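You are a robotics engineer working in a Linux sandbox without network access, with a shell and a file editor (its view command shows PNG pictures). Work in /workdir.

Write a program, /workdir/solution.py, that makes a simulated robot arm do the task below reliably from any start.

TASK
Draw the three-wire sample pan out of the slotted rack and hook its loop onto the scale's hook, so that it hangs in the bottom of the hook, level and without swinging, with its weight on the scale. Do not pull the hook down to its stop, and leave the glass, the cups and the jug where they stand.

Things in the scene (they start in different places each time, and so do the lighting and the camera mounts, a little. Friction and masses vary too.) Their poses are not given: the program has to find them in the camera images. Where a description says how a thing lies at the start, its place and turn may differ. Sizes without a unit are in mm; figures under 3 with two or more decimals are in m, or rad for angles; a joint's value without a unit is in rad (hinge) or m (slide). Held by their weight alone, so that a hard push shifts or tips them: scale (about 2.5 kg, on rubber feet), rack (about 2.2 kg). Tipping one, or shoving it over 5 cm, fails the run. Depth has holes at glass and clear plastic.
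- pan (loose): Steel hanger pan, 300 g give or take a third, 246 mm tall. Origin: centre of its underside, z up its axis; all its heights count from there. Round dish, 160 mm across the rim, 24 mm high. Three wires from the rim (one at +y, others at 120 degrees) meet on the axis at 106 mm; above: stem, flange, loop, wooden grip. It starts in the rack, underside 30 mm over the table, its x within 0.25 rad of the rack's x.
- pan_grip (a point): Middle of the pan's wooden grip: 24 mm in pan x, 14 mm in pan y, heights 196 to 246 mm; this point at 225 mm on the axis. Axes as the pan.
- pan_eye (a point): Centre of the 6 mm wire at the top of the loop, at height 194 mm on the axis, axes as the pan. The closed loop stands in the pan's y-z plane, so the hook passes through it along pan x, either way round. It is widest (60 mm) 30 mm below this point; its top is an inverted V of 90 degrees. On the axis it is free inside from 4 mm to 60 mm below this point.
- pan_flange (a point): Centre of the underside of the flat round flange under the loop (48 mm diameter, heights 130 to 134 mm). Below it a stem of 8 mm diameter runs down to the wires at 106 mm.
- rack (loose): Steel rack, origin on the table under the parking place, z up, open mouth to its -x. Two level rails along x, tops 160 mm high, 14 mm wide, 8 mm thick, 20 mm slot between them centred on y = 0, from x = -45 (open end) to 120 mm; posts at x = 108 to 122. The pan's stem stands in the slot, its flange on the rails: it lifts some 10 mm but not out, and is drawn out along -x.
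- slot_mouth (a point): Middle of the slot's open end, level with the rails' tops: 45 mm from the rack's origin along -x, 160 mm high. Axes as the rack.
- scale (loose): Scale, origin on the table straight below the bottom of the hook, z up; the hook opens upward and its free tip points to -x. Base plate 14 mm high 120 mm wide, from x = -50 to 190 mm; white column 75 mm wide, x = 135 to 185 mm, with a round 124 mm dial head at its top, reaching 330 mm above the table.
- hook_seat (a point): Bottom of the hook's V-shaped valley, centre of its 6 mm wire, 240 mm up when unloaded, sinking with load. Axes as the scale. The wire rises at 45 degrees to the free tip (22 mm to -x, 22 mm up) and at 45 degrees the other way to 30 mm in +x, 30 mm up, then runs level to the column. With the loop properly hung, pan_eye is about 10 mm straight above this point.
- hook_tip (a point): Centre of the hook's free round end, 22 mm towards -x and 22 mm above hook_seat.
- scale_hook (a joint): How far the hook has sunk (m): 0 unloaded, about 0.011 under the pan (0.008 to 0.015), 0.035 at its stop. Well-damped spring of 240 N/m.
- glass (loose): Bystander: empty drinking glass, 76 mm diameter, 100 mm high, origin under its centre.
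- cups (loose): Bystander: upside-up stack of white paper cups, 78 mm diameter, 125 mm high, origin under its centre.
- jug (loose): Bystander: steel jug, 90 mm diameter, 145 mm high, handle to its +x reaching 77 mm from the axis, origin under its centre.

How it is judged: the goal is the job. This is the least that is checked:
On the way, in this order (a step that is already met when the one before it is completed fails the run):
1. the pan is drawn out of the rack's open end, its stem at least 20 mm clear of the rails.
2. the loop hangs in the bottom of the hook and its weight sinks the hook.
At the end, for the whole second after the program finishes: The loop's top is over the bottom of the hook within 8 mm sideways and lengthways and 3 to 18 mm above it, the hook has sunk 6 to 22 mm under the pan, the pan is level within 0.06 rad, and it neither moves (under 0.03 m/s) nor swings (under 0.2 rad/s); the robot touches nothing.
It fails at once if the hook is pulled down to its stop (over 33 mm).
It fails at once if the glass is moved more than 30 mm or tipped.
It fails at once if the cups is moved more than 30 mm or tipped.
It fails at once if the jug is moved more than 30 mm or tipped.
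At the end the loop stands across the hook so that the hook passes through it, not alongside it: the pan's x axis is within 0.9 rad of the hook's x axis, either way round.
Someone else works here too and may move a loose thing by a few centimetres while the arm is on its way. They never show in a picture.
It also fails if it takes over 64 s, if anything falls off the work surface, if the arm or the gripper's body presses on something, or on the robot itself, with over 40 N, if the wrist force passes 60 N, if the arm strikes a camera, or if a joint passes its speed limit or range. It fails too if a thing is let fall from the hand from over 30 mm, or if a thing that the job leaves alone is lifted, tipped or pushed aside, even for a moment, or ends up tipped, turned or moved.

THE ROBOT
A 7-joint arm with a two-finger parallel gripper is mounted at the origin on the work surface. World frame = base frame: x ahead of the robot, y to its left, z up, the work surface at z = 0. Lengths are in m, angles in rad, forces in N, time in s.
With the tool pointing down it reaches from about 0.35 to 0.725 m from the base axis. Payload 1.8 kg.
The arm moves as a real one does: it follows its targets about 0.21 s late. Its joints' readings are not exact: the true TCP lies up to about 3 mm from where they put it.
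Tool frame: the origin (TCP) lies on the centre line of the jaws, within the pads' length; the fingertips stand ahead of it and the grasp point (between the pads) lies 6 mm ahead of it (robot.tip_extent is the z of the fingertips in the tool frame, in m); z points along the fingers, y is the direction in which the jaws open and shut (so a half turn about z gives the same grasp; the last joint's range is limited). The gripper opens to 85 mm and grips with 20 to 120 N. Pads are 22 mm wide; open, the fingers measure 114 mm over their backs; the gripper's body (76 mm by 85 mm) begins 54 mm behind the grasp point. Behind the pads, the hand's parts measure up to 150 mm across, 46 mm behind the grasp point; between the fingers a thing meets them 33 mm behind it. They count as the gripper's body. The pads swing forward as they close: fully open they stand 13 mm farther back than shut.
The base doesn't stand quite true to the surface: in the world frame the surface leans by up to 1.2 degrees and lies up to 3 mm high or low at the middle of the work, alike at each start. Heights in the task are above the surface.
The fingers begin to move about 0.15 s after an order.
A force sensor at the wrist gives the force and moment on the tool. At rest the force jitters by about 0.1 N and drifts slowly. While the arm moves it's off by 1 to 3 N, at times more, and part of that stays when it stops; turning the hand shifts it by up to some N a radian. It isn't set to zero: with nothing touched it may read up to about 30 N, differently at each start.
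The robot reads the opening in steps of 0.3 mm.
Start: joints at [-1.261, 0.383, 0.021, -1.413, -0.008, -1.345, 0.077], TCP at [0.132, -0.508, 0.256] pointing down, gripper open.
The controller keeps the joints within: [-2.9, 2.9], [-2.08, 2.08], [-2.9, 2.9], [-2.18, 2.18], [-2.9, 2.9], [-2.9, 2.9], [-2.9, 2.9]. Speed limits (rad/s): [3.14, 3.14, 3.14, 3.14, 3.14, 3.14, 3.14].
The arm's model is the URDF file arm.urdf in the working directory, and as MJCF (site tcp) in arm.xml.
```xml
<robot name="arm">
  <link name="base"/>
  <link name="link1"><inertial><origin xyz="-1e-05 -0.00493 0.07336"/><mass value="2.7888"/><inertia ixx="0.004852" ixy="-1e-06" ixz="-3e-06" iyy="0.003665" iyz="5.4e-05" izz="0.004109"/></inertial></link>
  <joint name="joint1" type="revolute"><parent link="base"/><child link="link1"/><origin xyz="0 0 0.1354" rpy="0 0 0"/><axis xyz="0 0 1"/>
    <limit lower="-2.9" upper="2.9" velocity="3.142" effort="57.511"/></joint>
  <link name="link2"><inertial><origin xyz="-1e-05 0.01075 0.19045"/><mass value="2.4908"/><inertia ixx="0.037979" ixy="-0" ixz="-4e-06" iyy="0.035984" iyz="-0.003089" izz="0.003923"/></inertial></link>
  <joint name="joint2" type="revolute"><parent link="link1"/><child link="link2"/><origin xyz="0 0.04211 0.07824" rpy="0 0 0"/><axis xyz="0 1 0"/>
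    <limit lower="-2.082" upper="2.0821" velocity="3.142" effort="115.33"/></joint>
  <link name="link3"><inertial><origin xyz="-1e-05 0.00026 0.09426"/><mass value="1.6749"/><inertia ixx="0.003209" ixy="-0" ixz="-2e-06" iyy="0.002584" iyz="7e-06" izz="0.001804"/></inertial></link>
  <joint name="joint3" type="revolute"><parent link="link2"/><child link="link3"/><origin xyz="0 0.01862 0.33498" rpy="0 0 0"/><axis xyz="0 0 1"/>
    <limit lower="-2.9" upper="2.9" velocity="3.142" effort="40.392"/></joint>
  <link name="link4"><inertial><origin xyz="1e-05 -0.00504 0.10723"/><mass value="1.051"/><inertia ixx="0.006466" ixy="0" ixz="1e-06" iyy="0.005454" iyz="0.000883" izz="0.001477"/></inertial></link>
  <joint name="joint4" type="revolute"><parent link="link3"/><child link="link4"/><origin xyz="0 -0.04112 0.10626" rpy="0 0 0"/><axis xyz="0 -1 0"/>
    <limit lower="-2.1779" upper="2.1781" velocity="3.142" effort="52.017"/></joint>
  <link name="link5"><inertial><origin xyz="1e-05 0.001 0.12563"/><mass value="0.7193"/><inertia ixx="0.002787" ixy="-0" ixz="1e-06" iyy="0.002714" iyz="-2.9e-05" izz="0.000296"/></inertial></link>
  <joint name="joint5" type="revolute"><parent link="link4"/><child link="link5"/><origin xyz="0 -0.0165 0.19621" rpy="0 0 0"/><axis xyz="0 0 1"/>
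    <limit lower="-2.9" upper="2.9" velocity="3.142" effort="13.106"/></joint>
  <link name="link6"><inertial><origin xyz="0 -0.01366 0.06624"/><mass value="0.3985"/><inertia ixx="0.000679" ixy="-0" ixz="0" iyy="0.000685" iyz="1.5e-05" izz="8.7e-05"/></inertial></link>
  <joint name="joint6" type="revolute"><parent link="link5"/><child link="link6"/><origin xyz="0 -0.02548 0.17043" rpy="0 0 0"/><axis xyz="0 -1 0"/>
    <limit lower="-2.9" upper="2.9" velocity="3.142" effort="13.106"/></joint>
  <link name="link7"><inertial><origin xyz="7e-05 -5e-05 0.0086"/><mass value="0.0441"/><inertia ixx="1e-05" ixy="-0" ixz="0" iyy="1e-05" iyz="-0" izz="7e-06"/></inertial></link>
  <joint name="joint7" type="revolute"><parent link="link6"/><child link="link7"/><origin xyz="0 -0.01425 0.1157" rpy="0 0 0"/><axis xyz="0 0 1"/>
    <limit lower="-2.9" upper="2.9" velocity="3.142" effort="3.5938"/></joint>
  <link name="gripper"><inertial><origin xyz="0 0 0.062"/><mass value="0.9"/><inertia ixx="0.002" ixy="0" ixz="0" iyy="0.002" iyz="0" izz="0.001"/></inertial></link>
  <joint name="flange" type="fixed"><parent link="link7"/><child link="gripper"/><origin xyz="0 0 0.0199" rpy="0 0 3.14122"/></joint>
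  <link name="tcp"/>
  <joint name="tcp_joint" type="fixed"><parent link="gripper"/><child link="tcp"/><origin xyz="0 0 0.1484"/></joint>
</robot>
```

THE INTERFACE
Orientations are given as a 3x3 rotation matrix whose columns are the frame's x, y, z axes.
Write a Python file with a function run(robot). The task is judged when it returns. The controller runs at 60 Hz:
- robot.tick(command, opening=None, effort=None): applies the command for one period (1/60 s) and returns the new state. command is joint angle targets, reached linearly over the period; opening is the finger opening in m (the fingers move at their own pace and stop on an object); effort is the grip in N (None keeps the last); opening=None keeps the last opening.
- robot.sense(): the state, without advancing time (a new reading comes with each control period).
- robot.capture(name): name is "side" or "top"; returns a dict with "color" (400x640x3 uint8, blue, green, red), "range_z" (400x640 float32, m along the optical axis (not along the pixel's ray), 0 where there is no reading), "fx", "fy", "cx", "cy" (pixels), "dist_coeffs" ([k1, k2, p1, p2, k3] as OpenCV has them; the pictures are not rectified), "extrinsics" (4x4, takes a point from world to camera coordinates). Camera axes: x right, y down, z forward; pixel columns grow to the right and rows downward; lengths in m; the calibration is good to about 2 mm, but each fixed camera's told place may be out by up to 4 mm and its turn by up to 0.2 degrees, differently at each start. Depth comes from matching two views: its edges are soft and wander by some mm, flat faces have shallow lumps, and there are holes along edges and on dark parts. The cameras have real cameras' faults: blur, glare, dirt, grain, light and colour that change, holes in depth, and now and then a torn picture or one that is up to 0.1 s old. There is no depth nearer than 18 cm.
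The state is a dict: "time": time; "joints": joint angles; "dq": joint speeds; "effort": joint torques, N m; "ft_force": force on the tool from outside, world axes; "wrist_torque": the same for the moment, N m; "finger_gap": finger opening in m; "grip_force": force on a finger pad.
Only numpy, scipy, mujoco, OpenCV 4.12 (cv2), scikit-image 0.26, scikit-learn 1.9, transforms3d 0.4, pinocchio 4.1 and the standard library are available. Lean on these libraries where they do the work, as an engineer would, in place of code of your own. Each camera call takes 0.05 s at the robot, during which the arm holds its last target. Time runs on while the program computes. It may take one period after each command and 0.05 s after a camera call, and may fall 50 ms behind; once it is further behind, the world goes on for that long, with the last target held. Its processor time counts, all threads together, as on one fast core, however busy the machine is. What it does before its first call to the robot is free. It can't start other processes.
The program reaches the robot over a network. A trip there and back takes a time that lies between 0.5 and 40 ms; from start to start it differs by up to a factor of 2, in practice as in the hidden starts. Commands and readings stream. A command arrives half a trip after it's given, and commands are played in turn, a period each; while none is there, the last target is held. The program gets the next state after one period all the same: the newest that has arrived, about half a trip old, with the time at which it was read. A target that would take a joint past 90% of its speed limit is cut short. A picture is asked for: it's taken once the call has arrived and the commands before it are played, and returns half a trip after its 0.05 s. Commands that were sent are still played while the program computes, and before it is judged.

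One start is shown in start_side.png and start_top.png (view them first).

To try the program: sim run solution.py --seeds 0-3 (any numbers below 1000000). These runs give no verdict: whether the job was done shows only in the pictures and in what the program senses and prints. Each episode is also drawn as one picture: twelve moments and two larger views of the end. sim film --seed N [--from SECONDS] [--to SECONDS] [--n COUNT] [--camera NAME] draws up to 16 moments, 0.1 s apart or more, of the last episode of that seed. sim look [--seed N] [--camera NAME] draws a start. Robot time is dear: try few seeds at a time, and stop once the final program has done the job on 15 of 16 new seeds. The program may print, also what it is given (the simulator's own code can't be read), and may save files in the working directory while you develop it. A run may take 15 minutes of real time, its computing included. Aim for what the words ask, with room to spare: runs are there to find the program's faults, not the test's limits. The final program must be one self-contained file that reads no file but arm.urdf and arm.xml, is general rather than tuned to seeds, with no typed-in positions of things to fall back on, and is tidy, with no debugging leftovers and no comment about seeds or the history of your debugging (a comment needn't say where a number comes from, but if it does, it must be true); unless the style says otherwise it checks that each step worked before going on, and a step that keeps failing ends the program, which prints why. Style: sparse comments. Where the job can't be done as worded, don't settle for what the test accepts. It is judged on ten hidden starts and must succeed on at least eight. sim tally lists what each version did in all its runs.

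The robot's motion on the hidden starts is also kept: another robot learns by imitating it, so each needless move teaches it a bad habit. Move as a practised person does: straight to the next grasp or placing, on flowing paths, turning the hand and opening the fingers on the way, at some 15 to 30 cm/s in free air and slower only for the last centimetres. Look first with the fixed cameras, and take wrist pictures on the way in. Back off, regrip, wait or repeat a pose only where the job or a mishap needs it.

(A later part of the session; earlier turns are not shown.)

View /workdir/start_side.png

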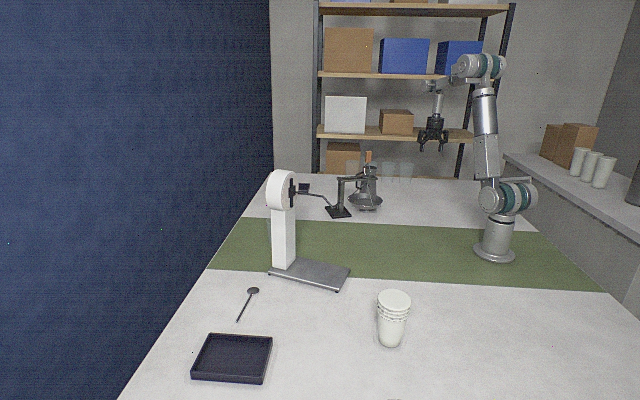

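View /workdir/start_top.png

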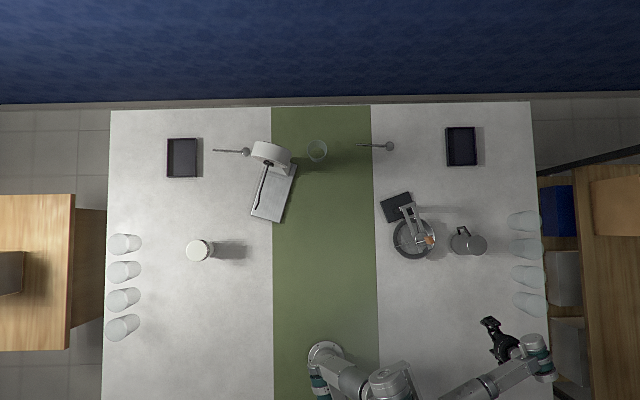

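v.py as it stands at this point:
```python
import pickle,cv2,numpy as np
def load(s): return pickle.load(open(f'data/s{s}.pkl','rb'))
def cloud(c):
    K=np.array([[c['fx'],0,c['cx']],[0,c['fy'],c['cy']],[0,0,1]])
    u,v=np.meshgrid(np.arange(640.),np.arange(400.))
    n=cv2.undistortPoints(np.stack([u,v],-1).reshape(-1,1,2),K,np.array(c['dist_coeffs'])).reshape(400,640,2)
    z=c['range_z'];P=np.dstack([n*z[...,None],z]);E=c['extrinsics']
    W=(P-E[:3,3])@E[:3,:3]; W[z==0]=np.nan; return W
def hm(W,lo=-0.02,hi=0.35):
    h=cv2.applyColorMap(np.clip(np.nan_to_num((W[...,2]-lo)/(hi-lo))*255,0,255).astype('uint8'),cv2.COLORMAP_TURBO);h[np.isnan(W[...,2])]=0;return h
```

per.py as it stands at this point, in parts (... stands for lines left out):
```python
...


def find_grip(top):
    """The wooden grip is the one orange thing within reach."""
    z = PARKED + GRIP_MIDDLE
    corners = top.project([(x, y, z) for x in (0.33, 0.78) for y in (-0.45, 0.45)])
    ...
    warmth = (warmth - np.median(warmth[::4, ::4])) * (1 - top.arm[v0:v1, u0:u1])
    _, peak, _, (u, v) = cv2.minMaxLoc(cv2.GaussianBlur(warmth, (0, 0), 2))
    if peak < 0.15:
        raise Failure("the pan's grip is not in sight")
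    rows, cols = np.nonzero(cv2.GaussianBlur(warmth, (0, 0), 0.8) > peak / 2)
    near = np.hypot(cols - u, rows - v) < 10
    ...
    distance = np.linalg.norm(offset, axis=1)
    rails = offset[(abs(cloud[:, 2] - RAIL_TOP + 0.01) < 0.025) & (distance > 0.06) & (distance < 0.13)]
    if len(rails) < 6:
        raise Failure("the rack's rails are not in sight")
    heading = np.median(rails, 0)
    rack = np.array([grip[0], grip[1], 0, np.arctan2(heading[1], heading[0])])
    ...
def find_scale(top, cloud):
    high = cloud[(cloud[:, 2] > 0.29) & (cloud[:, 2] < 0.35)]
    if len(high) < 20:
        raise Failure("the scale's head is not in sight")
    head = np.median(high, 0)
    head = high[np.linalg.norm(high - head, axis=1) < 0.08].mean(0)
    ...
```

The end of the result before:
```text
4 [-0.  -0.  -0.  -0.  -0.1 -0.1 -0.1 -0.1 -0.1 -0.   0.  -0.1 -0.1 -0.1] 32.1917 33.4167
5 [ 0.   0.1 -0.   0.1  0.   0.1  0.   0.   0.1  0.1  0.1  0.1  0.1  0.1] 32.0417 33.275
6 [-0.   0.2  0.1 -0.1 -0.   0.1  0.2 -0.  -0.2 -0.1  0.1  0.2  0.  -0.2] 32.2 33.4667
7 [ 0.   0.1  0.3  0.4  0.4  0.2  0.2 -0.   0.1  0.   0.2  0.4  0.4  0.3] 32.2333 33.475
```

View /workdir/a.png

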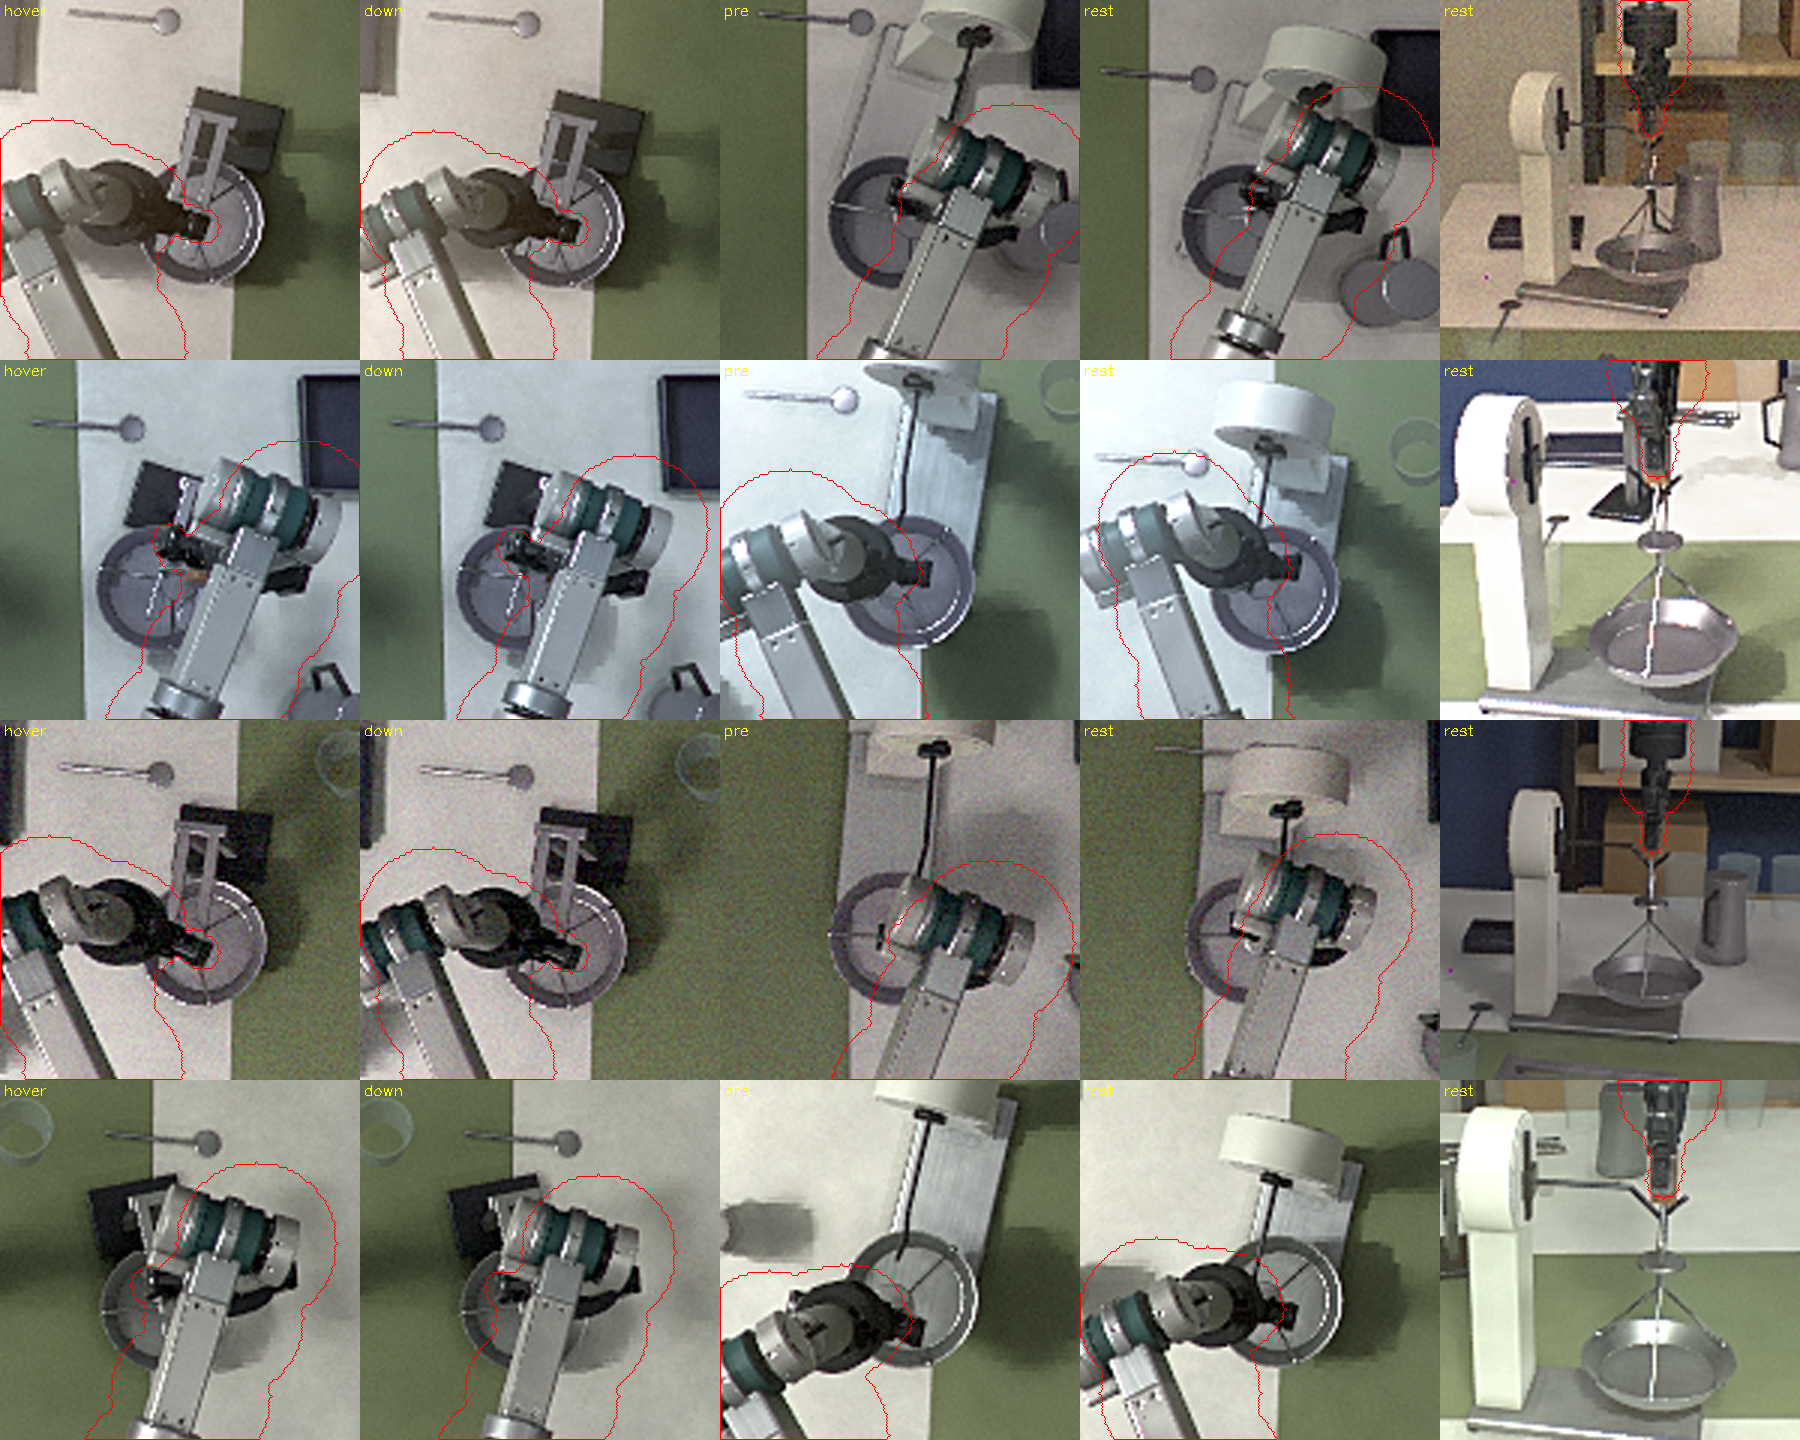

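```bash
cd /workdir; cat > solution.py <<'E'
"""Draw the sample pan out of its rack and hang it on the scale's hook.

Poses are (x, y, z, yaw) in the table's frame. The arm is steered by the pose
of the pan that it holds or is about to hold.
"""
import itertools
from collections import deque

import cv2
import mujoco
import numpy as np
from scipy.interpolate import BPoly
from scipy.spatial.transform import Rotation

cv2.setNumThreads(1)
MODEL = mujoco.MjModel.from_xml_path("arm.xml")

PERIOD = 1 / 60
LAG = 0.25
FAST, CAREFUL = 0.29, 0.09
ACCELERATION = 0.6
ATTEMPTS = 3

TILT = 0.26  # leaning the hand back adds reach and keeps the wrist out of the top view
GRASP_HEIGHT = 0.227
GRASP_AHEAD = 0.006
SENSOR_BEHIND = 0.158
OPEN, RELEASED, EFFORT = 0.085, 0.050, 60

# Heights of the pan's underside.
PARKED = 0.030
LIFTED = 0.035
THREADING = 0.092  # the hook passes between the flange and the top of the loop
ABOVE_SEAT = 0.066
TOUCHING = 0.055

RAIL_TOP = 0.160
EYE = 0.194
DRAWN = 0.085
STANDOFF = 0.070
HEAD_X = 0.155
HOOK_SPRING = 240.0
HOOK = [(-0.022, 0, 0.262), (0, 0, 0.240), (0.030, 0, 0.270), (0.120, 0, 0.270)]
MOVED = 0.007

EDGE, WIRE, DARK_WIRE, DARK_END = range(4)


class Failure(Exception):
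    pass


# Geometry

def turn(yaw):
    c, s = np.cos(yaw), np.sin(yaw)
    return np.array([[c, -s, 0], [s, c, 0], [0, 0, 1]])


def place(points, pose):
    return np.asarray(points, float) @ turn(pose[3]).T + pose[:3]


def local(points, pose):
    return (points[..., :3] - pose[:3]) @ turn(pose[3])


def shifted(pose, x=0.0, y=0.0, z=0.0):
    return np.append(place([x, y, z], pose), pose[3])


def smooth(u):
    u = np.clip(u, 0, 1)
    return u * u * (3 - 2 * u)


def line(a, b, kind, count):
    """A shape's rows hold a point, its tangent and the kind of mark it leaves in a picture."""
    a, b = np.array(a, float), np.array(b, float)
    along = (np.arange(count)[:, None] + 0.5) / count
    tangent = (b - a) / np.linalg.norm(b - a)
    return np.c_[a + along * (b - a), np.tile([*tangent, kind], (count, 1))]


def ring(radius, z, count):
    angles = np.arange(count) * 2 * np.pi / count
    return np.array([(radius * c, radius * s, z, -s, c, 0, EDGE) for c, s in zip(np.cos(angles), np.sin(angles))])


RAILS = np.vstack(
    [line((0.028, y, RAIL_TOP), (0.106, y, RAIL_TOP), EDGE, 16) for y in (-0.024, -0.010, 0.010, 0.024)]
    + [line((0.122, -0.026, RAIL_TOP), (0.122, 0.026, RAIL_TOP), EDGE, 10),
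       line((0.108, -0.008, RAIL_TOP), (0.108, 0.008, RAIL_TOP), EDGE, 6)])
RIM = ring(0.079, 0.022, 90)
PAN_WIRES = np.vstack(
    [line(turn(a) @ (0.078, 0, 0.026), turn(a) @ (0.010, 0, 0.096), WIRE, 18) for a in np.radians([90, 210, 330])]
    + [line((0, 0.030 * s, 0.164), (0, 0.008 * s, 0.186), WIRE, 7) for s in (-1, 1)])
HOOK_WIRE = np.vstack([line(a, b, DARK_WIRE, n) for a, b, n in zip(HOOK, HOOK[1:], (10, 14, 24))])
HOOK_END = np.tile([-0.0245, 0, 0.263, 0, 1, 0, DARK_END], (4, 1))


# Seeing

class View:
    """One picture, with its camera placed in the table's frame and the arm masked out."""

    rays = {}

    def __init__(self, name, shot, table, arm_spheres):
        self.name = name
        self.color, self.depth = shot["color"], shot["range_z"]
        self.K = np.array([[shot["fx"], 0, shot["cx"]], [0, shot["fy"], shot["cy"]], [0, 0, 1]])
        self.dist = np.asarray(shot["dist_coeffs"], float)
        pose = shot["extrinsics"] @ table
        self.R, self.t = pose[:3, :3], pose[:3, 3]
        self.origin = -self.R.T @ self.t
        self.arm = np.zeros(self.depth.shape, np.uint8)
        for pixel, sphere in zip(self.project(arm_spheres[:, :3]), arm_spheres):
            radius = sphere[3] * shot["fx"] / (self.R[2] @ sphere[:3] + self.t[2])
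            cv2.circle(self.arm, (round(pixel[0]), round(pixel[1])), round(radius), 1, -1)

    def project(self, points):
        camera = np.reshape(points, (-1, 3)) @ self.R.T + self.t
        return cv2.projectPoints(camera, np.zeros(3), np.zeros(3), self.K, self.dist)[0][:, 0]

    def directions(self, pixels):
        flat = cv2.undistortPoints(np.reshape(pixels, (-1, 1, 2)).astype(float), self.K, self.dist)[:, 0]
        return np.c_[flat, np.ones(len(flat))]

    def at_height(self, pixel, z):
        ray = self.directions(pixel)[0] @ self.R
        return self.origin + ray * (z - self.origin[2]) / ray[2]

    def cloud(self):
        """Depth points of the work area, from every second pixel."""
        if self.name not in View.rays:
            rows, cols = np.mgrid[:self.depth.shape[0]:2, :self.depth.shape[1]:2]
            View.rays[self.name] = self.directions(np.dstack([cols, rows]))
        depth = self.depth[::2, ::2].ravel()
        good = (depth > 0) & (self.arm[::2, ::2].ravel() == 0)
        points = (View.rays[self.name][good] * depth[good, None]) @ self.R + self.origin
        return points[(points[:, 0] > 0.18) & (points[:, 0] < 0.92) & (abs(points[:, 1]) < 0.6)]

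    @staticmethod
    def sample(image, pixels):
        return cv2.remap(image, pixels.astype(np.float32), None, cv2.INTER_CUBIC, borderMode=cv2.BORDER_REPLICATE)

    def in_sight(self, shape, pose):
        return self.sample(self.arm, self.project(place(shape[:, :3], pose))[None])[0] == 0

    def fit(self, shape, pose, spans, steps=11):
        """Best pose within +-spans of its own x, y, z and yaw, and its match from 0 to 1."""
        shape = shape[self.in_sight(shape, pose)]
        if len(shape) < 8:
            return pose, 0.0
        points, kind = place(shape[:, :3], pose), shape[:, 6:]
        pixels = self.project(points)
        tangent = self.project(points + 1e-3 * shape[:, 3:6] @ turn(pose[3]).T) - pixels
        normal = tangent[:, ::-1] * [1, -1] / np.linalg.norm(tangent, axis=1, keepdims=True)
        moves = [*turn(pose[3]).T, np.cross([0, 0, 1], points - pose[:3])]
        slope = np.array([((self.project(points + 1e-3 * m) - pixels) * normal).sum(1) * 1e3 for m in moves])

        # Each point is scored once along its image normal; candidate poses then only look scores up.
        fine = 8
        half = int((np.array(spans) @ abs(slope)).max() * fine) + 2
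        across = np.arange(-half - 2 * fine, half + 2 * fine + 1) / fine
        raw = self.sample(self.color, pixels[:, None] + across[:, None] * normal[:, None])
        strip = cv2.GaussianBlur(np.log(raw.astype(np.float32) + 20), (0, 0), 0.35 * fine, sigmaY=0.01)

        def aside(distance):
            start = round((2 + distance) * fine)
            return strip[:, start:start + 2 * half + 1]

        left, middle, right = (aside(d).mean(2) for d in (-2, 0, 2))
        valley = (left + right) / 2 - middle
        response = np.select(
            [kind == EDGE, kind == WIRE, kind == DARK_WIRE],
            [np.sqrt(((aside(0.75) - aside(-0.75)) ** 2).mean(2)),
             abs(valley) - abs(left - right) / 2,
             valley - abs(left - right) / 4],
            (left - right) * np.sign(slope[0])[:, None]).clip(0)
        response /= response + np.where(kind == WIRE, 0.15, 0.4)

        axes = [np.linspace(-s, s, steps) if s else [0.0] for s in spans]
        grid = np.stack(np.meshgrid(*axes), -1).reshape(-1, 4)
        index = (grid @ slope * fine + (half + 0.5)).astype(np.int32) + np.arange(len(pixels)) * response.shape[1]
        score = response.ravel()[index].mean(1)
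        best = grid[score.argmax()]
        return shifted(pose, *best[:3]) + [0, 0, 0, best[3]], score.max()

    def refine(self, shape, pose, spans, steps=11):
        pose, _ = self.fit(shape, pose, spans, steps)
        return self.fit(shape, pose, np.multiply(spans, 0.2), 9)

    def detail(self, corner, size):
        """Band-passed patch of the picture, and where the arm leaves it free."""
        window = np.s_[corner[1]:corner[1] + size, corner[0]:corner[0] + size]
        gray = np.log(self.color[window].mean(2, dtype=np.float32) + 20)
        free = 1 - self.arm[window].astype(np.float32)
        return np.tanh(8 * (cv2.GaussianBlur(gray, (0, 0), 0.9) - cv2.GaussianBlur(gray, (0, 0), 2.5))) * free, free


def find_table(views):
    planes = []
    for view in views:
        points = view.cloud()[::3]
        terms = np.c_[points[:, :2], np.ones(len(points))]
        plane = np.zeros(3)
        for band in (0.03, 0.012, 0.008):
            near = abs(points[:, 2] - terms @ plane) < band
            plane = np.linalg.lstsq(terms[near], points[near, 2], rcond=None)[0]
        planes.append(plane)
    slope_x, slope_y, height = np.mean(planes, 0)
    table = np.eye(4)
    table[:3, :3] = Rotation.from_rotvec([slope_y, -slope_x, 0]).as_matrix()
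    table[2, 3] = height
    return table


def find_grip(top):
    """The wooden grip is the one orange thing within reach."""
    z = PARKED + 0.230
    corners = top.project([(x, y, z) for x in (0.33, 0.78) for y in (-0.45, 0.45)])
    (u0, v0), (u1, v1) = corners.min(0).astype(int), corners.max(0).astype(int)
    warmth = np.log(top.color[v0:v1, u0:u1].astype(np.float32) + 15) @ np.float32([-0.5, -1.5, 2])
    warmth = (warmth - np.median(warmth[::4, ::4])) * (1 - top.arm[v0:v1, u0:u1])
    _, peak, _, (u, v) = cv2.minMaxLoc(cv2.GaussianBlur(warmth, (0, 0), 2))
    if peak < 0.12:
        raise Failure("the pan's grip is not in sight")
    rows, cols = np.nonzero(cv2.GaussianBlur(warmth, (0, 0), 0.8) > peak / 2)
    near = np.hypot(cols - u, rows - v) < 10
    return top.at_height([cols[near].mean() + u0, rows[near].mean() + v0], z)


def find_pan_and_rack(top):
    grip, cloud = find_grip(top), top.cloud()
    offset = cloud[abs(cloud[:, 2] - RAIL_TOP + 0.01) < 0.025, :2] - grip[:2]
    rails = offset[abs(np.linalg.norm(offset, axis=1) - 0.09) < 0.035]
    rails = rails[rails[:, 0] > abs(rails[:, 1]) / 2]
    if len(rails) < 4:
        raise Failure("the rack's rails are not in sight")
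    x, y = np.median(rails, 0)
    pan, rim_match = top.refine(RIM, np.array([*grip[:2], PARKED, np.arctan2(y, x)]), (0.008, 0.008, 0, 0), 17)
    pan[:2] = (pan[:2] + grip[:2]) / 2
    rack, _ = top.fit(RAILS, pan * [1, 1, 0, 1], (0, 0.006, 0, 0.25), 21)
    rack, rail_match = top.refine(RAILS, rack, (0.014, 0.003, 0, 0.04), 13)
    if min(rim_match, rail_match) < 0.2:
        raise Failure("the pan and the rack do not match their shapes")
    pan[3] = rack[3]
    pan[3] = top.fit(PAN_WIRES, pan, (0.002, 0.002, 0, 0.26), 17)[0][3]
    return pan, rack


def pan_shift(before, now, pan):
    """How far the dish has slid between two top pictures."""
    centre = place([0, 0, 0.022], pan)
    pixel = before.project(centre)[0]
    radius = round(np.linalg.norm(before.project(centre + [0.086, 0, 0])[0] - pixel))
    search = 18
    corner = np.round(pixel).astype(int) - radius
    patch, _ = before.detail(corner, 2 * radius + 1)
    disc = cv2.circle(np.zeros_like(patch), (radius, radius), radius, 1, -1)
    patch *= disc
    image, free = now.detail(corner - search, 2 * (radius + search) + 1)
    cross, own, other = (cv2.matchTemplate(a, b, cv2.TM_CCORR)
                         for a, b in ((image, patch), (free, patch ** 2), (image ** 2, disc)))
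    _, peak, _, where = cv2.minMaxLoc(cross / np.sqrt((own + 10) * (other + 10)))
    if peak < 0.3:
        return None
    return now.at_height(pixel + where - search, centre[2]) - centre


def find_head(top):
    cloud = top.cloud()
    high = cloud[abs(cloud[:, 2] - 0.32) < 0.03]
    if len(high) < 20:
        raise Failure("the scale's head is not in sight")
    return high[np.linalg.norm(high - np.median(high, 0), axis=1) < 0.08].mean(0) * [1, 1, 0]


def find_scale(top, head, yaws):
    about_head = HOOK_WIRE - [HEAD_X, 0, 0, 0, 0, 0, 0]
    fits = [top.fit(about_head, np.append(head, yaw), (0, 0.010, 0, 0.1)) for yaw in yaws]
    scale = shifted(max(fits, key=lambda fit: fit[1])[0], -HEAD_X)
    if top.in_sight(HOOK_END, shifted(scale, -0.012)).all():
        scale, match = top.refine(np.vstack([HOOK_WIRE, HOOK_END]), scale, (0.010, 0.004, 0, 0.04))
    else:
        scale, match = top.refine(HOOK_WIRE, scale, (0, 0.004, 0, 0.04))
    if match < 0.3:
        raise Failure("the hook is not in sight")
    return scale


def find_bystanders(top, rack, scale):
    """Columns (x, y, height) of whatever else stands on the table."""
    cloud = top.cloud()
    cloud = cloud[(cloud[:, 2] > 0.05) & (cloud[:, 2] < 0.2)]
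    for pose, low, high in ((rack, -0.10, 0.20), (scale, -0.06, 0.30)):
        x, y, _ = local(cloud, pose).T
        cloud = cloud[(x < low) | (x > high) | (abs(y) > 0.105)]
    cloud = cloud[np.argsort(-cloud[:, 2])]
    return cloud[np.unique(np.round(cloud[:, :2] / 0.025), axis=0, return_index=True)[1]]


class Scene:
    """Where things stand, kept up to date from the top camera."""

    def __init__(self, top):
        self.survey_rack(top)
        self.head = find_head(top)
        self.scale = find_scale(top, self.head, np.linspace(-0.8, 0.8, 11))
        self.bystanders = find_bystanders(top, self.rack, self.scale)

    def survey_rack(self, top):
        self.pan, self.rack = find_pan_and_rack(top)
        self.reference = top, self.pan.copy()

    def pan_moved(self, top):
        picture, pan = self.reference
        shift = pan_shift(picture, top, pan)
        if shift is None or np.linalg.norm(pan[:3] + shift - self.pan[:3]) < MOVED:
            return False
        pan, _ = top.refine(RIM, pan + [*shift, 0], (0.005, 0.005, 0, 0))
        rack = self.rack + pan - self.pan
        fitted, match = top.refine(RAILS, rack, (0, 0.004, 0, 0.2), 21)
        self.rack = fitted if match > 0.25 else rack
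        self.pan = pan + [0, 0, 0, self.rack[3] - rack[3]]
        return True

    def scale_moved(self, top):
        head = find_head(top)
        if np.linalg.norm(head - self.head) < MOVED:
            return False
        self.scale = find_scale(top, head, self.scale[3] + np.array([-0.16, 0, 0.16]))
        self.head = head
        return True


# Planning

def curve(*controls, count=60):
    return BPoly(np.array(controls)[:, None], [0, 1])(np.linspace(0, 1, count))


def timed(*legs):
    """Poses, one per period, along legs of (path, top speed); also the period in which each leg ends."""
    path = np.vstack([legs[0][0][:1]] + [points[1:] for points, _ in legs])
    speed = np.concatenate([[0.0]] + [np.full(len(points) - 1, limit) for points, limit in legs])
    steps = np.diff(path * [1, 1, 1, 0.1], axis=0)
    length = np.linalg.norm(steps, axis=1) + 1e-9
    bend = np.linalg.norm(np.diff(steps / length[:, None], axis=0), axis=1) / ((length[1:] + length[:-1]) / 2)
    speed[1:-1] = np.minimum(speed[1:-1], np.sqrt(ACCELERATION / (bend + 1e-6)))
    speed[-1] = 0
    for i in range(len(length)):
        speed[i + 1] = min(speed[i + 1], np.sqrt(speed[i] ** 2 + 2 * ACCELERATION * length[i]))
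    for i in reversed(range(len(length))):
        speed[i] = min(speed[i], np.sqrt(speed[i + 1] ** 2 + 2 * ACCELERATION * length[i]))
    time = np.r_[0, np.cumsum(2 * length / (speed[1:] + speed[:-1]))]
    ticks = np.arange(PERIOD, time[-1] + PERIOD, PERIOD)
    ends = time[np.cumsum([len(points) - 1 for points, _ in legs])]
    return np.column_stack([np.interp(ticks, time, axis) for axis in path.T]), np.searchsorted(ticks, ends)


def straight(start, end, speed):
    return timed((curve(start, end), speed))[0]


def approach_path(start, pan):
    """An arc that passes above the hook and comes down on the grip from the rack's open side."""
    hover = shifted(pan, -0.008, 0, 0.050)
    span = np.linalg.norm(hover[:2] - start[:2])
    high = np.array([0, 0, PARKED + 0.05 + min(0.075, 0.2 * span), 0])
    rise = (0.8 * start + 0.2 * hover) * [1, 1, 0, 1] + high
    near = shifted(pan, -0.25 * span) * [1, 1, 0, 1] + high
    return timed((curve(start, rise, near, shifted(hover, -0.006, 0, min(0.04, 0.15 * span)), hover, count=120), FAST),
                 (curve(hover, pan), 0.12))


def obstacles(scene):
    """Rows of x, y, bottom, top, radius and the gap wished for."""
    rails = place([(x, y, 0) for x in (-0.04, 0, 0.04, 0.08) for y in (-0.017, 0.017)], scene.rack)
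    hook = place([(x, 0, 0) for x in (-0.02, 0.02, 0.06, 0.1)], scene.scale)
    return np.array(
        [(x, y, 0.148, 0.170, 0.009, 0.025) for x, y, _ in rails]
        + [(x, y, 0.230, 0.280, 0.012, 0.030) for x, y, _ in hook]
        + [(*shifted(scene.rack, 0.115)[:2], 0, 0.170, 0.035, 0.03),
           (*shifted(scene.scale, 0.160)[:2], 0, 0.340, 0.065, 0.04)]
        + [(x, y, 0, z + 0.025, 0.012, 0.045) for x, y, z in scene.bystanders])


def gaps(path, things):
    """Level gap between the pan at each pose and each thing."""
    x, y, bottom, top, radius, _ = things.T
    own = np.interp(bottom - path[..., 2:3], [0.024, 0.085], [0.080, 0.024])
    gap = np.hypot(path[..., 0:1] - x, path[..., 1:2] - y) - own - radius
    return np.where(top < path[..., 2:3], 1.0, gap)


def carry_curve(start, scene):
    """The shortest of a family of arcs from the rack's mouth to the hook that keeps its distance."""
    end = shifted(scene.scale, -STANDOFF, 0, THREADING)
    outward, inward = -turn(scene.rack[3])[:, 0], turn(end[3])[:, 0]
    options = []
    for leave, arrive, bow, height in itertools.product(
            (0.025, 0.05, 0.08), (0.03, 0.06, 0.09), (0, 0.05, 0.1), (0.07, 0.12, 0.19)):
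        first, last = start + [*outward * leave, 0], end - [*inward * arrive, 0]
        middle = [np.array([*((first * (1 - u) + last * u)[:2] + (outward - inward)[:2] * bow / 2), height, yaw])
                  for u, yaw in ((0.25, start[3]), (0.75, end[3]))]
        options.append([start, first, *middle, last, end])
    options = np.array(options)
    paths = BPoly(options.transpose(1, 0, 2)[:, None], [0, 1])(np.linspace(0, 1, 24))
    things = obstacles(scene)
    crowding = (things[:, 5] - gaps(paths, things)).clip(0).max(2)
    cramped = (0.33 - np.linalg.norm(paths[..., :2], axis=2)).clip(0)
    steps = np.diff(paths[..., :3], axis=0)
    length = np.linalg.norm(steps, axis=2)
    bend = np.linalg.norm(np.diff(steps / length[..., None], axis=0), axis=2) ** 2 / length[1:]
    cost = length.sum(0) + 0.001 * bend.sum(0) + 400 * (crowding ** 2 + cramped ** 2).sum(0)
    return curve(*options[cost.argmin()], count=120)


def threading_legs(scale):
    """Level over the hook's tip, then down along its slope."""
    standoff, tip, over, seat = (shifted(scale, x, 0, z) for x, z in (
        (-STANDOFF, THREADING), (-0.022, THREADING), (0, THREADING), (0, ABOVE_SEAT)))
    return (curve(standoff, tip), CAREFUL), (curve(tip, over, seat), 0.07)


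# Moving

class Arm:
    def __init__(self, robot):
        self.robot = robot
        self.data = mujoco.MjData(MODEL)
        self.state = robot.sense()
        self.q = self.state["joints"].copy()
        self.readings = deque(maxlen=60)
        self.tare = np.zeros(6)
        self.set_table(np.eye(4))

    def set_table(self, table):
        self.table = table
        tcp, rotation = self.forward(self.q)
        yaw = np.arctan2(rotation[1, 0], rotation[0, 0])
        self.pose = np.append(tcp - self.tool(np.array([0, 0, 0, yaw]))[0], yaw)
        self.lean = Rotation.from_matrix(rotation @ self.tool(self.pose)[1].T).as_rotvec()
        self.clock = 0.0

    @staticmethod
    def tool(pose):
        c, s = np.cos(TILT), np.sin(TILT)
        rotation = turn(pose[3]) @ np.array([[c, 0, s], [0, -1, 0], [s, 0, -c]])
        return pose[:3] + [0, 0, GRASP_HEIGHT] - GRASP_AHEAD * rotation[:, 2], rotation

    def forward(self, q):
        self.data.qpos[:] = q
        mujoco.mj_kinematics(MODEL, self.data)
        axes = self.table[:3, :3]
        return (self.data.site_xpos[0] - self.table[:3, 3]) @ axes, axes.T @ self.data.site_xmat[0].reshape(3, 3)

    def solve(self, pose):
        """Damped least squares with the third joint held; the start's orientation fades out on the way."""
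        tcp, wanted = self.tool(pose)
        wanted = Rotation.from_rotvec(self.lean * (1 - smooth(self.clock / 1.4))).as_matrix() @ wanted
        jacobian, free = np.zeros((6, 7)), [0, 1, 3, 4, 5, 6]
        for _ in range(2):
            position, rotation = self.forward(self.q)
            mujoco.mj_comPos(MODEL, self.data)
            mujoco.mj_jacSite(MODEL, self.data, jacobian[:3], jacobian[3:], 0)
            error = np.array([tcp - position, Rotation.from_matrix(wanted @ rotation.T).as_rotvec()])
            J = jacobian[:, free]
            change = J.T @ np.linalg.solve(J @ J.T + 1e-5 * np.eye(6), (error @ self.table[:3, :3].T).ravel())
            self.q[free] += np.clip(change, -0.02, 0.02)
        self.q = np.clip(self.q, *(MODEL.jnt_range.T * 0.99))

    def step(self, pose=None, opening=None):
        if pose is not None:
            self.pose = np.array(pose)
        self.clock += PERIOD
        self.solve(self.pose)
        self.state = self.robot.tick(self.q.copy(), opening, EFFORT)
        self.readings.append((np.array([self.state["ft_force"], self.state["wrist_torque"]]) @ self.table[:3, :3]).ravel())

    def play(self, poses):
        for pose in poses:
            self.step(pose)

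    def wait(self, seconds):
        self.play([self.pose] * round(seconds / PERIOD))

    def measured(self):
        tcp, _ = self.forward(self.state["joints"])
        return self.pose + [*(tcp - self.tool(self.pose)[0]), 0]

    def halt(self):
        """Take back the part of the motion that the arm has yet to follow."""
        self.play(curve(self.pose, self.measured(), count=6))
        self.wait(LAG)

    def wrench(self, periods):
        return np.mean(list(self.readings)[-periods:], 0)

    def felt(self):
        """Force at the pan's eye. Its level part comes from the moment, which stays clean while the arm moves."""
        lift = self.wrench(8)[2] - self.tare[2]
        moment = self.wrench(3)[3:] - self.tare[3:]
        tcp, rotation = self.tool(self.pose)
        x, y, z = self.pose[:3] + [0, 0, EYE] - tcp + SENSOR_BEHIND * rotation[:, 2]
        return np.array([(moment[1] + x * lift) / z, (y * lift - moment[0]) / z, lift])

    def holds_pan(self):
        return 0.011 < self.state["finger_gap"] < 0.021

    def spheres(self):
        tcp, rotation = self.forward(self.state["joints"])
        axes = self.table[:3, :3]
        link = (self.data.xpos - self.table[:3, 3]) @ axes
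        wrist_axis = self.data.xmat[6].reshape(3, 3)[:, 1] @ axes
        capsules = [(link[2], link[3], 0.08), (link[3], link[4], 0.09), (link[4], link[5], 0.07),
                    (link[5], link[6] + 0.025 * wrist_axis, 0.045),
                    (link[6] - 0.03 * wrist_axis, link[6] + 0.06 * wrist_axis, 0.052),
                    (link[6], link[8], 0.045), (link[8], tcp - 0.08 * rotation[:, 2], 0.053)]
        half = self.state["finger_gap"] / 2
        for side in (-1, 1):
            tip, knuckle = (tcp + rotation @ (0, side * y, z) for y, z in ((half + 0.005, 0.012), (half / 2 + 0.04, -0.045)))
            capsules.append((tip, knuckle, 0.021))
        return np.vstack([np.c_[np.linspace(a, b, 6), np.full(6, radius)] for a, b, radius in capsules])

    def look(self, name="top"):
        shot = self.robot.capture(name)
        self.state = self.robot.sense()
        return View(name, shot, self.table, self.spheres())

    def examine(self, read):
        """Read a fresh top picture, taking another if it is unusable."""
        for _ in range(ATTEMPTS - 1):
            try:
                return read(self.look())
            except Failure:
                self.wait(0.1)
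        return read(self.look())


# The job

def reach_grip(arm, scene):
    poses, (hover, _) = approach_path(arm.pose, scene.pan)
    arm.play(poses[:hover])
    if arm.examine(scene.pan_moved):
        arm.play(timed((curve(arm.pose, shifted(scene.pan, 0, 0, 0.055), scene.pan), 0.12))[0])
    else:
        arm.play(poses[hover:])
    for _ in range(ATTEMPTS):
        if not arm.examine(scene.pan_moved):
            return
        arm.play(straight(arm.pose, scene.pan, CAREFUL))
    raise Failure("the pan does not stay in place")


def grasp(arm, scene):
    """Returns the vertical force that the empty hand reads."""
    for _ in range(ATTEMPTS):
        reach_grip(arm, scene)
        arm.step(opening=0.0)
        arm.wait(0.45)
        arm.tare = arm.wrench(15)
        for _ in range(90):
            arm.step()
            if arm.state["grip_force"] > EFFORT / 2 or arm.state["finger_gap"] < 0.005:
                break
        if arm.holds_pan():
            return arm.tare[2]
        arm.step(opening=OPEN)
        arm.wait(0.5)
        back = min(0.14, np.linalg.norm(arm.pose[:2]) - 0.35)
        arm.play(timed((curve(arm.pose, shifted(arm.pose, 0, 0, 0.08), shifted(arm.pose, -back, 0, 0.08)), FAST))[0])
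        arm.wait(LAG)
        arm.examine(scene.survey_rack)
    raise Failure("the fingers keep missing the pan's grip")


def draw_and_carry(arm, scene):
    """Leaves the pan in front of the hook; returns the rest of the way onto it."""
    parked = local(arm.pose, scene.rack)
    lifted = shifted(scene.rack, parked[0], parked[1], LIFTED)
    sliding = shifted(lifted, -0.010)
    out = shifted(scene.rack, min(-DRAWN, parked[0] - DRAWN + 0.005), parked[1] / 2, LIFTED)
    lifted[3] = sliding[3] = out[3] = arm.pose[3]
    poses, (_, drawn, standoff, _, _) = timed(
        (curve(arm.pose, lifted, sliding, count=20), 0.035), (curve(sliding, out), 0.13),
        (carry_curve(out, scene), FAST), *threading_legs(scene.scale))

    across = np.append(turn(scene.rack[3])[:, 1], 0)
    give = 0.0
    for i, pose in enumerate(poses[:standoff]):
        if i < drawn:
            push = arm.felt() @ turn(scene.rack[3])
            if np.linalg.norm(push[:2]) > 12:
                arm.halt()
                raise Failure("the pan is stuck in the rack")
            give += 0.005 * np.clip(push[1] - np.clip(push[1], -0.8, 0.8), -5, 5) * PERIOD
        arm.step(pose + across * give * (1 - smooth((i - drawn) / (standoff - drawn))))
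    if not arm.holds_pan():
        raise Failure("the pan slipped out of the fingers")
    return poses[standoff:]


def thread(arm, poses):
    """Pass the loop over the hook's tip; False if it meets something on the way."""
    arm.tare = arm.wrench(8)
    free = []
    for pose in poses:
        arm.step(pose)
        force = arm.felt()
        if np.linalg.norm(force[:2]) > 2.5:
            arm.halt()
            return False
        free.append(arm.readings[-1])
    arm.tare = np.mean(free[len(free) // 4:], 0)
    return True


def seat(arm, scale, weight):
    """Hand the weight over to the hook while yielding to the V, so that the loop finds its bottom."""
    axes = turn(scale[3])
    gain, side = np.full(2, 0.005), np.zeros(2)
    hanging = TOUCHING - weight / HOOK_SPRING
    calm = 0
    for _ in range(round(6 / PERIOD)):
        force = arm.felt() @ axes
        pushed = np.sign(force[:2]) * (abs(force[:2]) > 0.4)
        gain = np.where(pushed * side < 0, np.maximum(gain / 2.5, 0.0008), gain)
        side = np.where(pushed != 0, pushed, side)
        slide = gain * np.clip(force[:2] - np.clip(force[:2], -0.15, 0.15), -2.5, 2.5)
        sink = np.clip(0.007 * (0.9 * weight - force[2]), -0.02, 0.02)
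        arm.step(shifted(arm.pose, *slide * PERIOD, -sink * PERIOD))
        if arm.pose[2] < hanging - 0.012 or np.linalg.norm(force[:2]) > 6:
            return False
        settled = abs(force[2] - 0.9 * weight) < 0.5 and np.linalg.norm(force[:2]) < 0.6
        calm = calm + 1 if settled else 0
        if calm > 8:
            return arm.pose[2] < hanging + 0.014
    return False


def over_seat(arm, scale):
    return np.linalg.norm(arm.pose[:2] - scale[:2]) < 0.014


def back_off(arm, scene):
    """Lift the loop off the hook and take it back in front of the tip."""
    x, y, _ = local(arm.pose, scene.scale)
    threaded = x > -0.025 and abs(y) < 0.028
    raised = shifted(scene.scale, x, 0 if threaded else y, THREADING)
    clear = shifted(scene.scale, min(x, -0.05), 0 if threaded else y, THREADING)
    raised[3] = clear[3] = arm.pose[3]
    standoff = shifted(scene.scale, -STANDOFF, 0, THREADING)
    arm.play(timed((curve(arm.pose, raised), 0.06), (curve(raised, clear, clear, standoff), CAREFUL))[0])
    arm.wait(LAG)


def hang(arm, scene, poses, empty_reading):
    for _ in range(ATTEMPTS + 1):
        if arm.examine(scene.scale_moved):
            standoff = shifted(scene.scale, -STANDOFF, 0, THREADING)
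            arm.play(straight(arm.pose, standoff, 0.15))
            poses = timed(*threading_legs(scene.scale))[0]
        seated = thread(arm, poses) and seat(arm, scene.scale, np.clip(empty_reading - arm.tare[2], 2.0, 3.9))
        arm.examine(scene.scale_moved)
        if not arm.holds_pan():
            raise Failure("the pan slipped out of the fingers")
        if seated and over_seat(arm, scene.scale):
            return
        back_off(arm, scene)
        poses = timed(*threading_legs(scene.scale))[0]
    raise Failure("the loop does not find the bottom of the hook")


def let_go(arm):
    hung = arm.pose.copy()
    arm.step(opening=RELEASED)
    arm.wait(0.25)
    if arm.state["finger_gap"] < 0.016:
        arm.wait(0.5)
        if arm.holds_pan():
            raise Failure("the fingers do not open")
    arm.play(straight(hung, shifted(hung, -0.03, 0, 0.07), 0.18))
    arm.wait(LAG)
    points = local(np.vstack([arm.look(name).cloud() for name in ("side", "top")]), hung)
    dish = (np.linalg.norm(points[:, :2], axis=1) < 0.075) & (abs(points[:, 2] - 0.012) < 0.018)
    if dish.sum() < 25:
        raise Failure("the pan is not seen hanging under the hook")


def run(robot):
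    arm = Arm(robot)
    try:
        arm.set_table(find_table([arm.look("side"), arm.look("top")]))
        scene = arm.examine(Scene)
        empty_reading = grasp(arm, scene)
        hang(arm, scene, draw_and_carry(arm, scene), empty_reading)
        let_go(arm)
        print("The pan hangs on the hook.")
    except Failure as failure:
        print(f"Stopped: {failure}.")
E
cat > t4.py <<'E'
from solution import *
import solution as S, time
from v import load
np.set_printoptions(precision=0,suppress=True,linewidth=220)
class Rb:
    def __init__(s,d): s.d=d;s.i=0;s.q=np.array([-1.258,.383,.026,-1.414,.004,-1.342,.073]);s.Q=[]
    def sense(s): return dict(joints=s.q,finger_gap=.085,ft_force=np.zeros(3),wrist_torque=np.zeros(3))
    def tick(s,q,*a): s.q=q;s.Q.append(q);return s.sense()
    def capture(s,n): return s.d[s.i+(n=='side')]
ims=[]
for s in range(16):
    r=Rb(load(s));a=Arm(r);a.set_table(find_table([a.look('side'),a.look()]));Y=[]
    for r.i in (0,2,4):
        t=time.process_time();sc=Scene(a.look());t=time.process_time()-t;Y.append([sc.rack[3],sc.pan[3],*local(sc.pan,sc.rack)[:2]])
    p,_=approach_path(a.pose,sc.pan);a.play(p)
    out=shifted(sc.rack,-.085,0,LIFTED);t2=time.process_time();c=carry_curve(out,sc);t2=time.process_time()-t2
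    g=gaps(c,obstacles(sc));q,_=timed((curve(sc.pan,out),.1),(c,FAST),*threading_legs(sc.scale));a.play(q);Q=np.array(r.Q)
    print(s,np.array(Y).T.ravel()*1e3,'ms',np.array([t,t2])*1e3,'gaps',np.array([g[:,:8].min(),g[:,8:12].min(),g[:,14:].min(),c[:,2].max()])*1e3,len(p),len(q),'q4',np.array([Q[:,3].min(),Q[:,3].max(),abs(np.diff(Q,axis=0)).max()*60])*100,len(sc.bystanders))
    r.q=Q[0];v=a.look();im=v.color.copy()
    for P,col in((p[:,:3]*[1,1,0],(255,0,0)),(q[::3,:3]+[0,0,.02],(0,0,255)),(sc.bystanders,(0,255,0))):
        for u in v.project(P): cv2.circle(im,(int(u[0]),int(u[1])),1,col,-1)
    ims.append(im[90:390,110:540])
cv2.imwrite('a.png',np.vstack([np.hstack(ims[i*4:i*4+4]) for i in range(4)]))
E
OMP_NUM_THREADS=1 python t4.py
```

View /workdir/a.png

```text
0 [159. 133. 145. 354. 328. 340.  -9.   2.  -9.   1.  -1.   0.] ms [31.  4.] gaps [15. 14. 93. 92.] 239 242 q4 [-183. -108.   85.] 30
1 [ -63.  -57.  -64. -160. -154. -161.  -12.  -12.  -12.    1.    1.    1.] ms [32.  4.] gaps [15. 14. 59. 92.] 195 243 q4 [-159.  -92.   72.] 37
2 [-323. -324. -320. -355. -356. -353.   -3.   -3.   -3.   -2.   -2.   -2.] ms [32.  4.] gaps [ 15.  14. 153.  92.] 233 235 q4 [-191. -124.  116.] 32
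3 [-233. -238. -238. -266. -271. -271.  -12.  -11.  -11.   -1.   -1.   -1.] ms [32.  4.] gaps [15. 14. 73. 92.] 168 271 q4 [-177.  -97.   74.] 27
4 [-252. -251. -253. -285. -283. -253.   -5.   -5.   -5.   -2.   -2.   -2.] ms [31.  4.] gaps [15. 14. 83. 92.] 243 265 q4 [-193. -104.  116.] 29
5 [-329. -332. -333. -362. -365. -333.    5.    5.    5.   -1.   -1.   -1.] ms [34.  4.] gaps [ 15.  14. 135.  92.] 171 254 q4 [-173. -110.   71.] 32
6 [-109. -105. -116. -369. -365. -344.  -11.  -11.  -11.   -3.   -2.   -3.] ms [33.  4.] gaps [ 15.  14. 144.  92.] 246 251 q4 [-190. -121.  108.] 24
7 [223. 215. 224.  93.  53.  94.  -5.  -5.  -5.  -2.  -3.  -2.] ms [34.  4.] gaps [ 15.  14. 169.  92.] 178 251 q4 [-196. -120.  153.] 28
8 [-120. -120. -114. -283. -282. -276.   -6.   -6.   -6.   -4.   -4.   -4.] ms [35.  4.] gaps [ 15.  14. 149.  92.] 227 243 q4 [-197. -141.  147.] 29
9 [320. 314. 301.  60.  54.  41.  -6.  -6.  -7.   2.   1.   1.] ms [34.  5.] gaps [15. 14. 34. 92.] 157 289 q4 [-183.  -93.  100.] 32
10 [222. 211. 221. 287. 308. 286.   2.   2.   2.  -1.  -1.  -1.] ms [33.  5.] gaps [15. 14. 88. 92.] 233 245 q4 [-177. -114.   77.] 29
11 [-287. -284. -285. -190. -187. -187.   -3.   -3.   -3.   -4.   -3.   -3.] ms [33.  5.] gaps [15. 14. 94. 92.] 243 238 q4 [-199. -141.  137.] 31
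12 [-272. -277. -274. -467. -472. -469.   -1.   -1.   -1.   -2.   -3.   -3.] ms [33.  5.] gaps [ 15.  14. 153.  92.] 175 226 q4 [-197. -108.   93.] 33
13 [-342. -352. -358. -570. -547. -553.    2.    3.    2.   -1.   -2.   -2.] ms [32.  4.] gaps [ 15.  14. 192.  92.] 191 229 q4 [-177. -115.   73.] 30
14 [152. 152. 152. 217. 217. 217.  -5.  -5.  -5.   1.   1.   1.] ms [32.  4.] gaps [ 15.  14. 245.  92.] 198 217 q4 [-161.  -98.   70.] 28
15 [-110. -109. -109.  -77.  -77.  -76.    1.    1.    1.    0.    0.    0.] ms [32.  4.] gaps [ 15.  14. 168.  92.] 243 249 q4 [-183.  -99.   85.] 28
```

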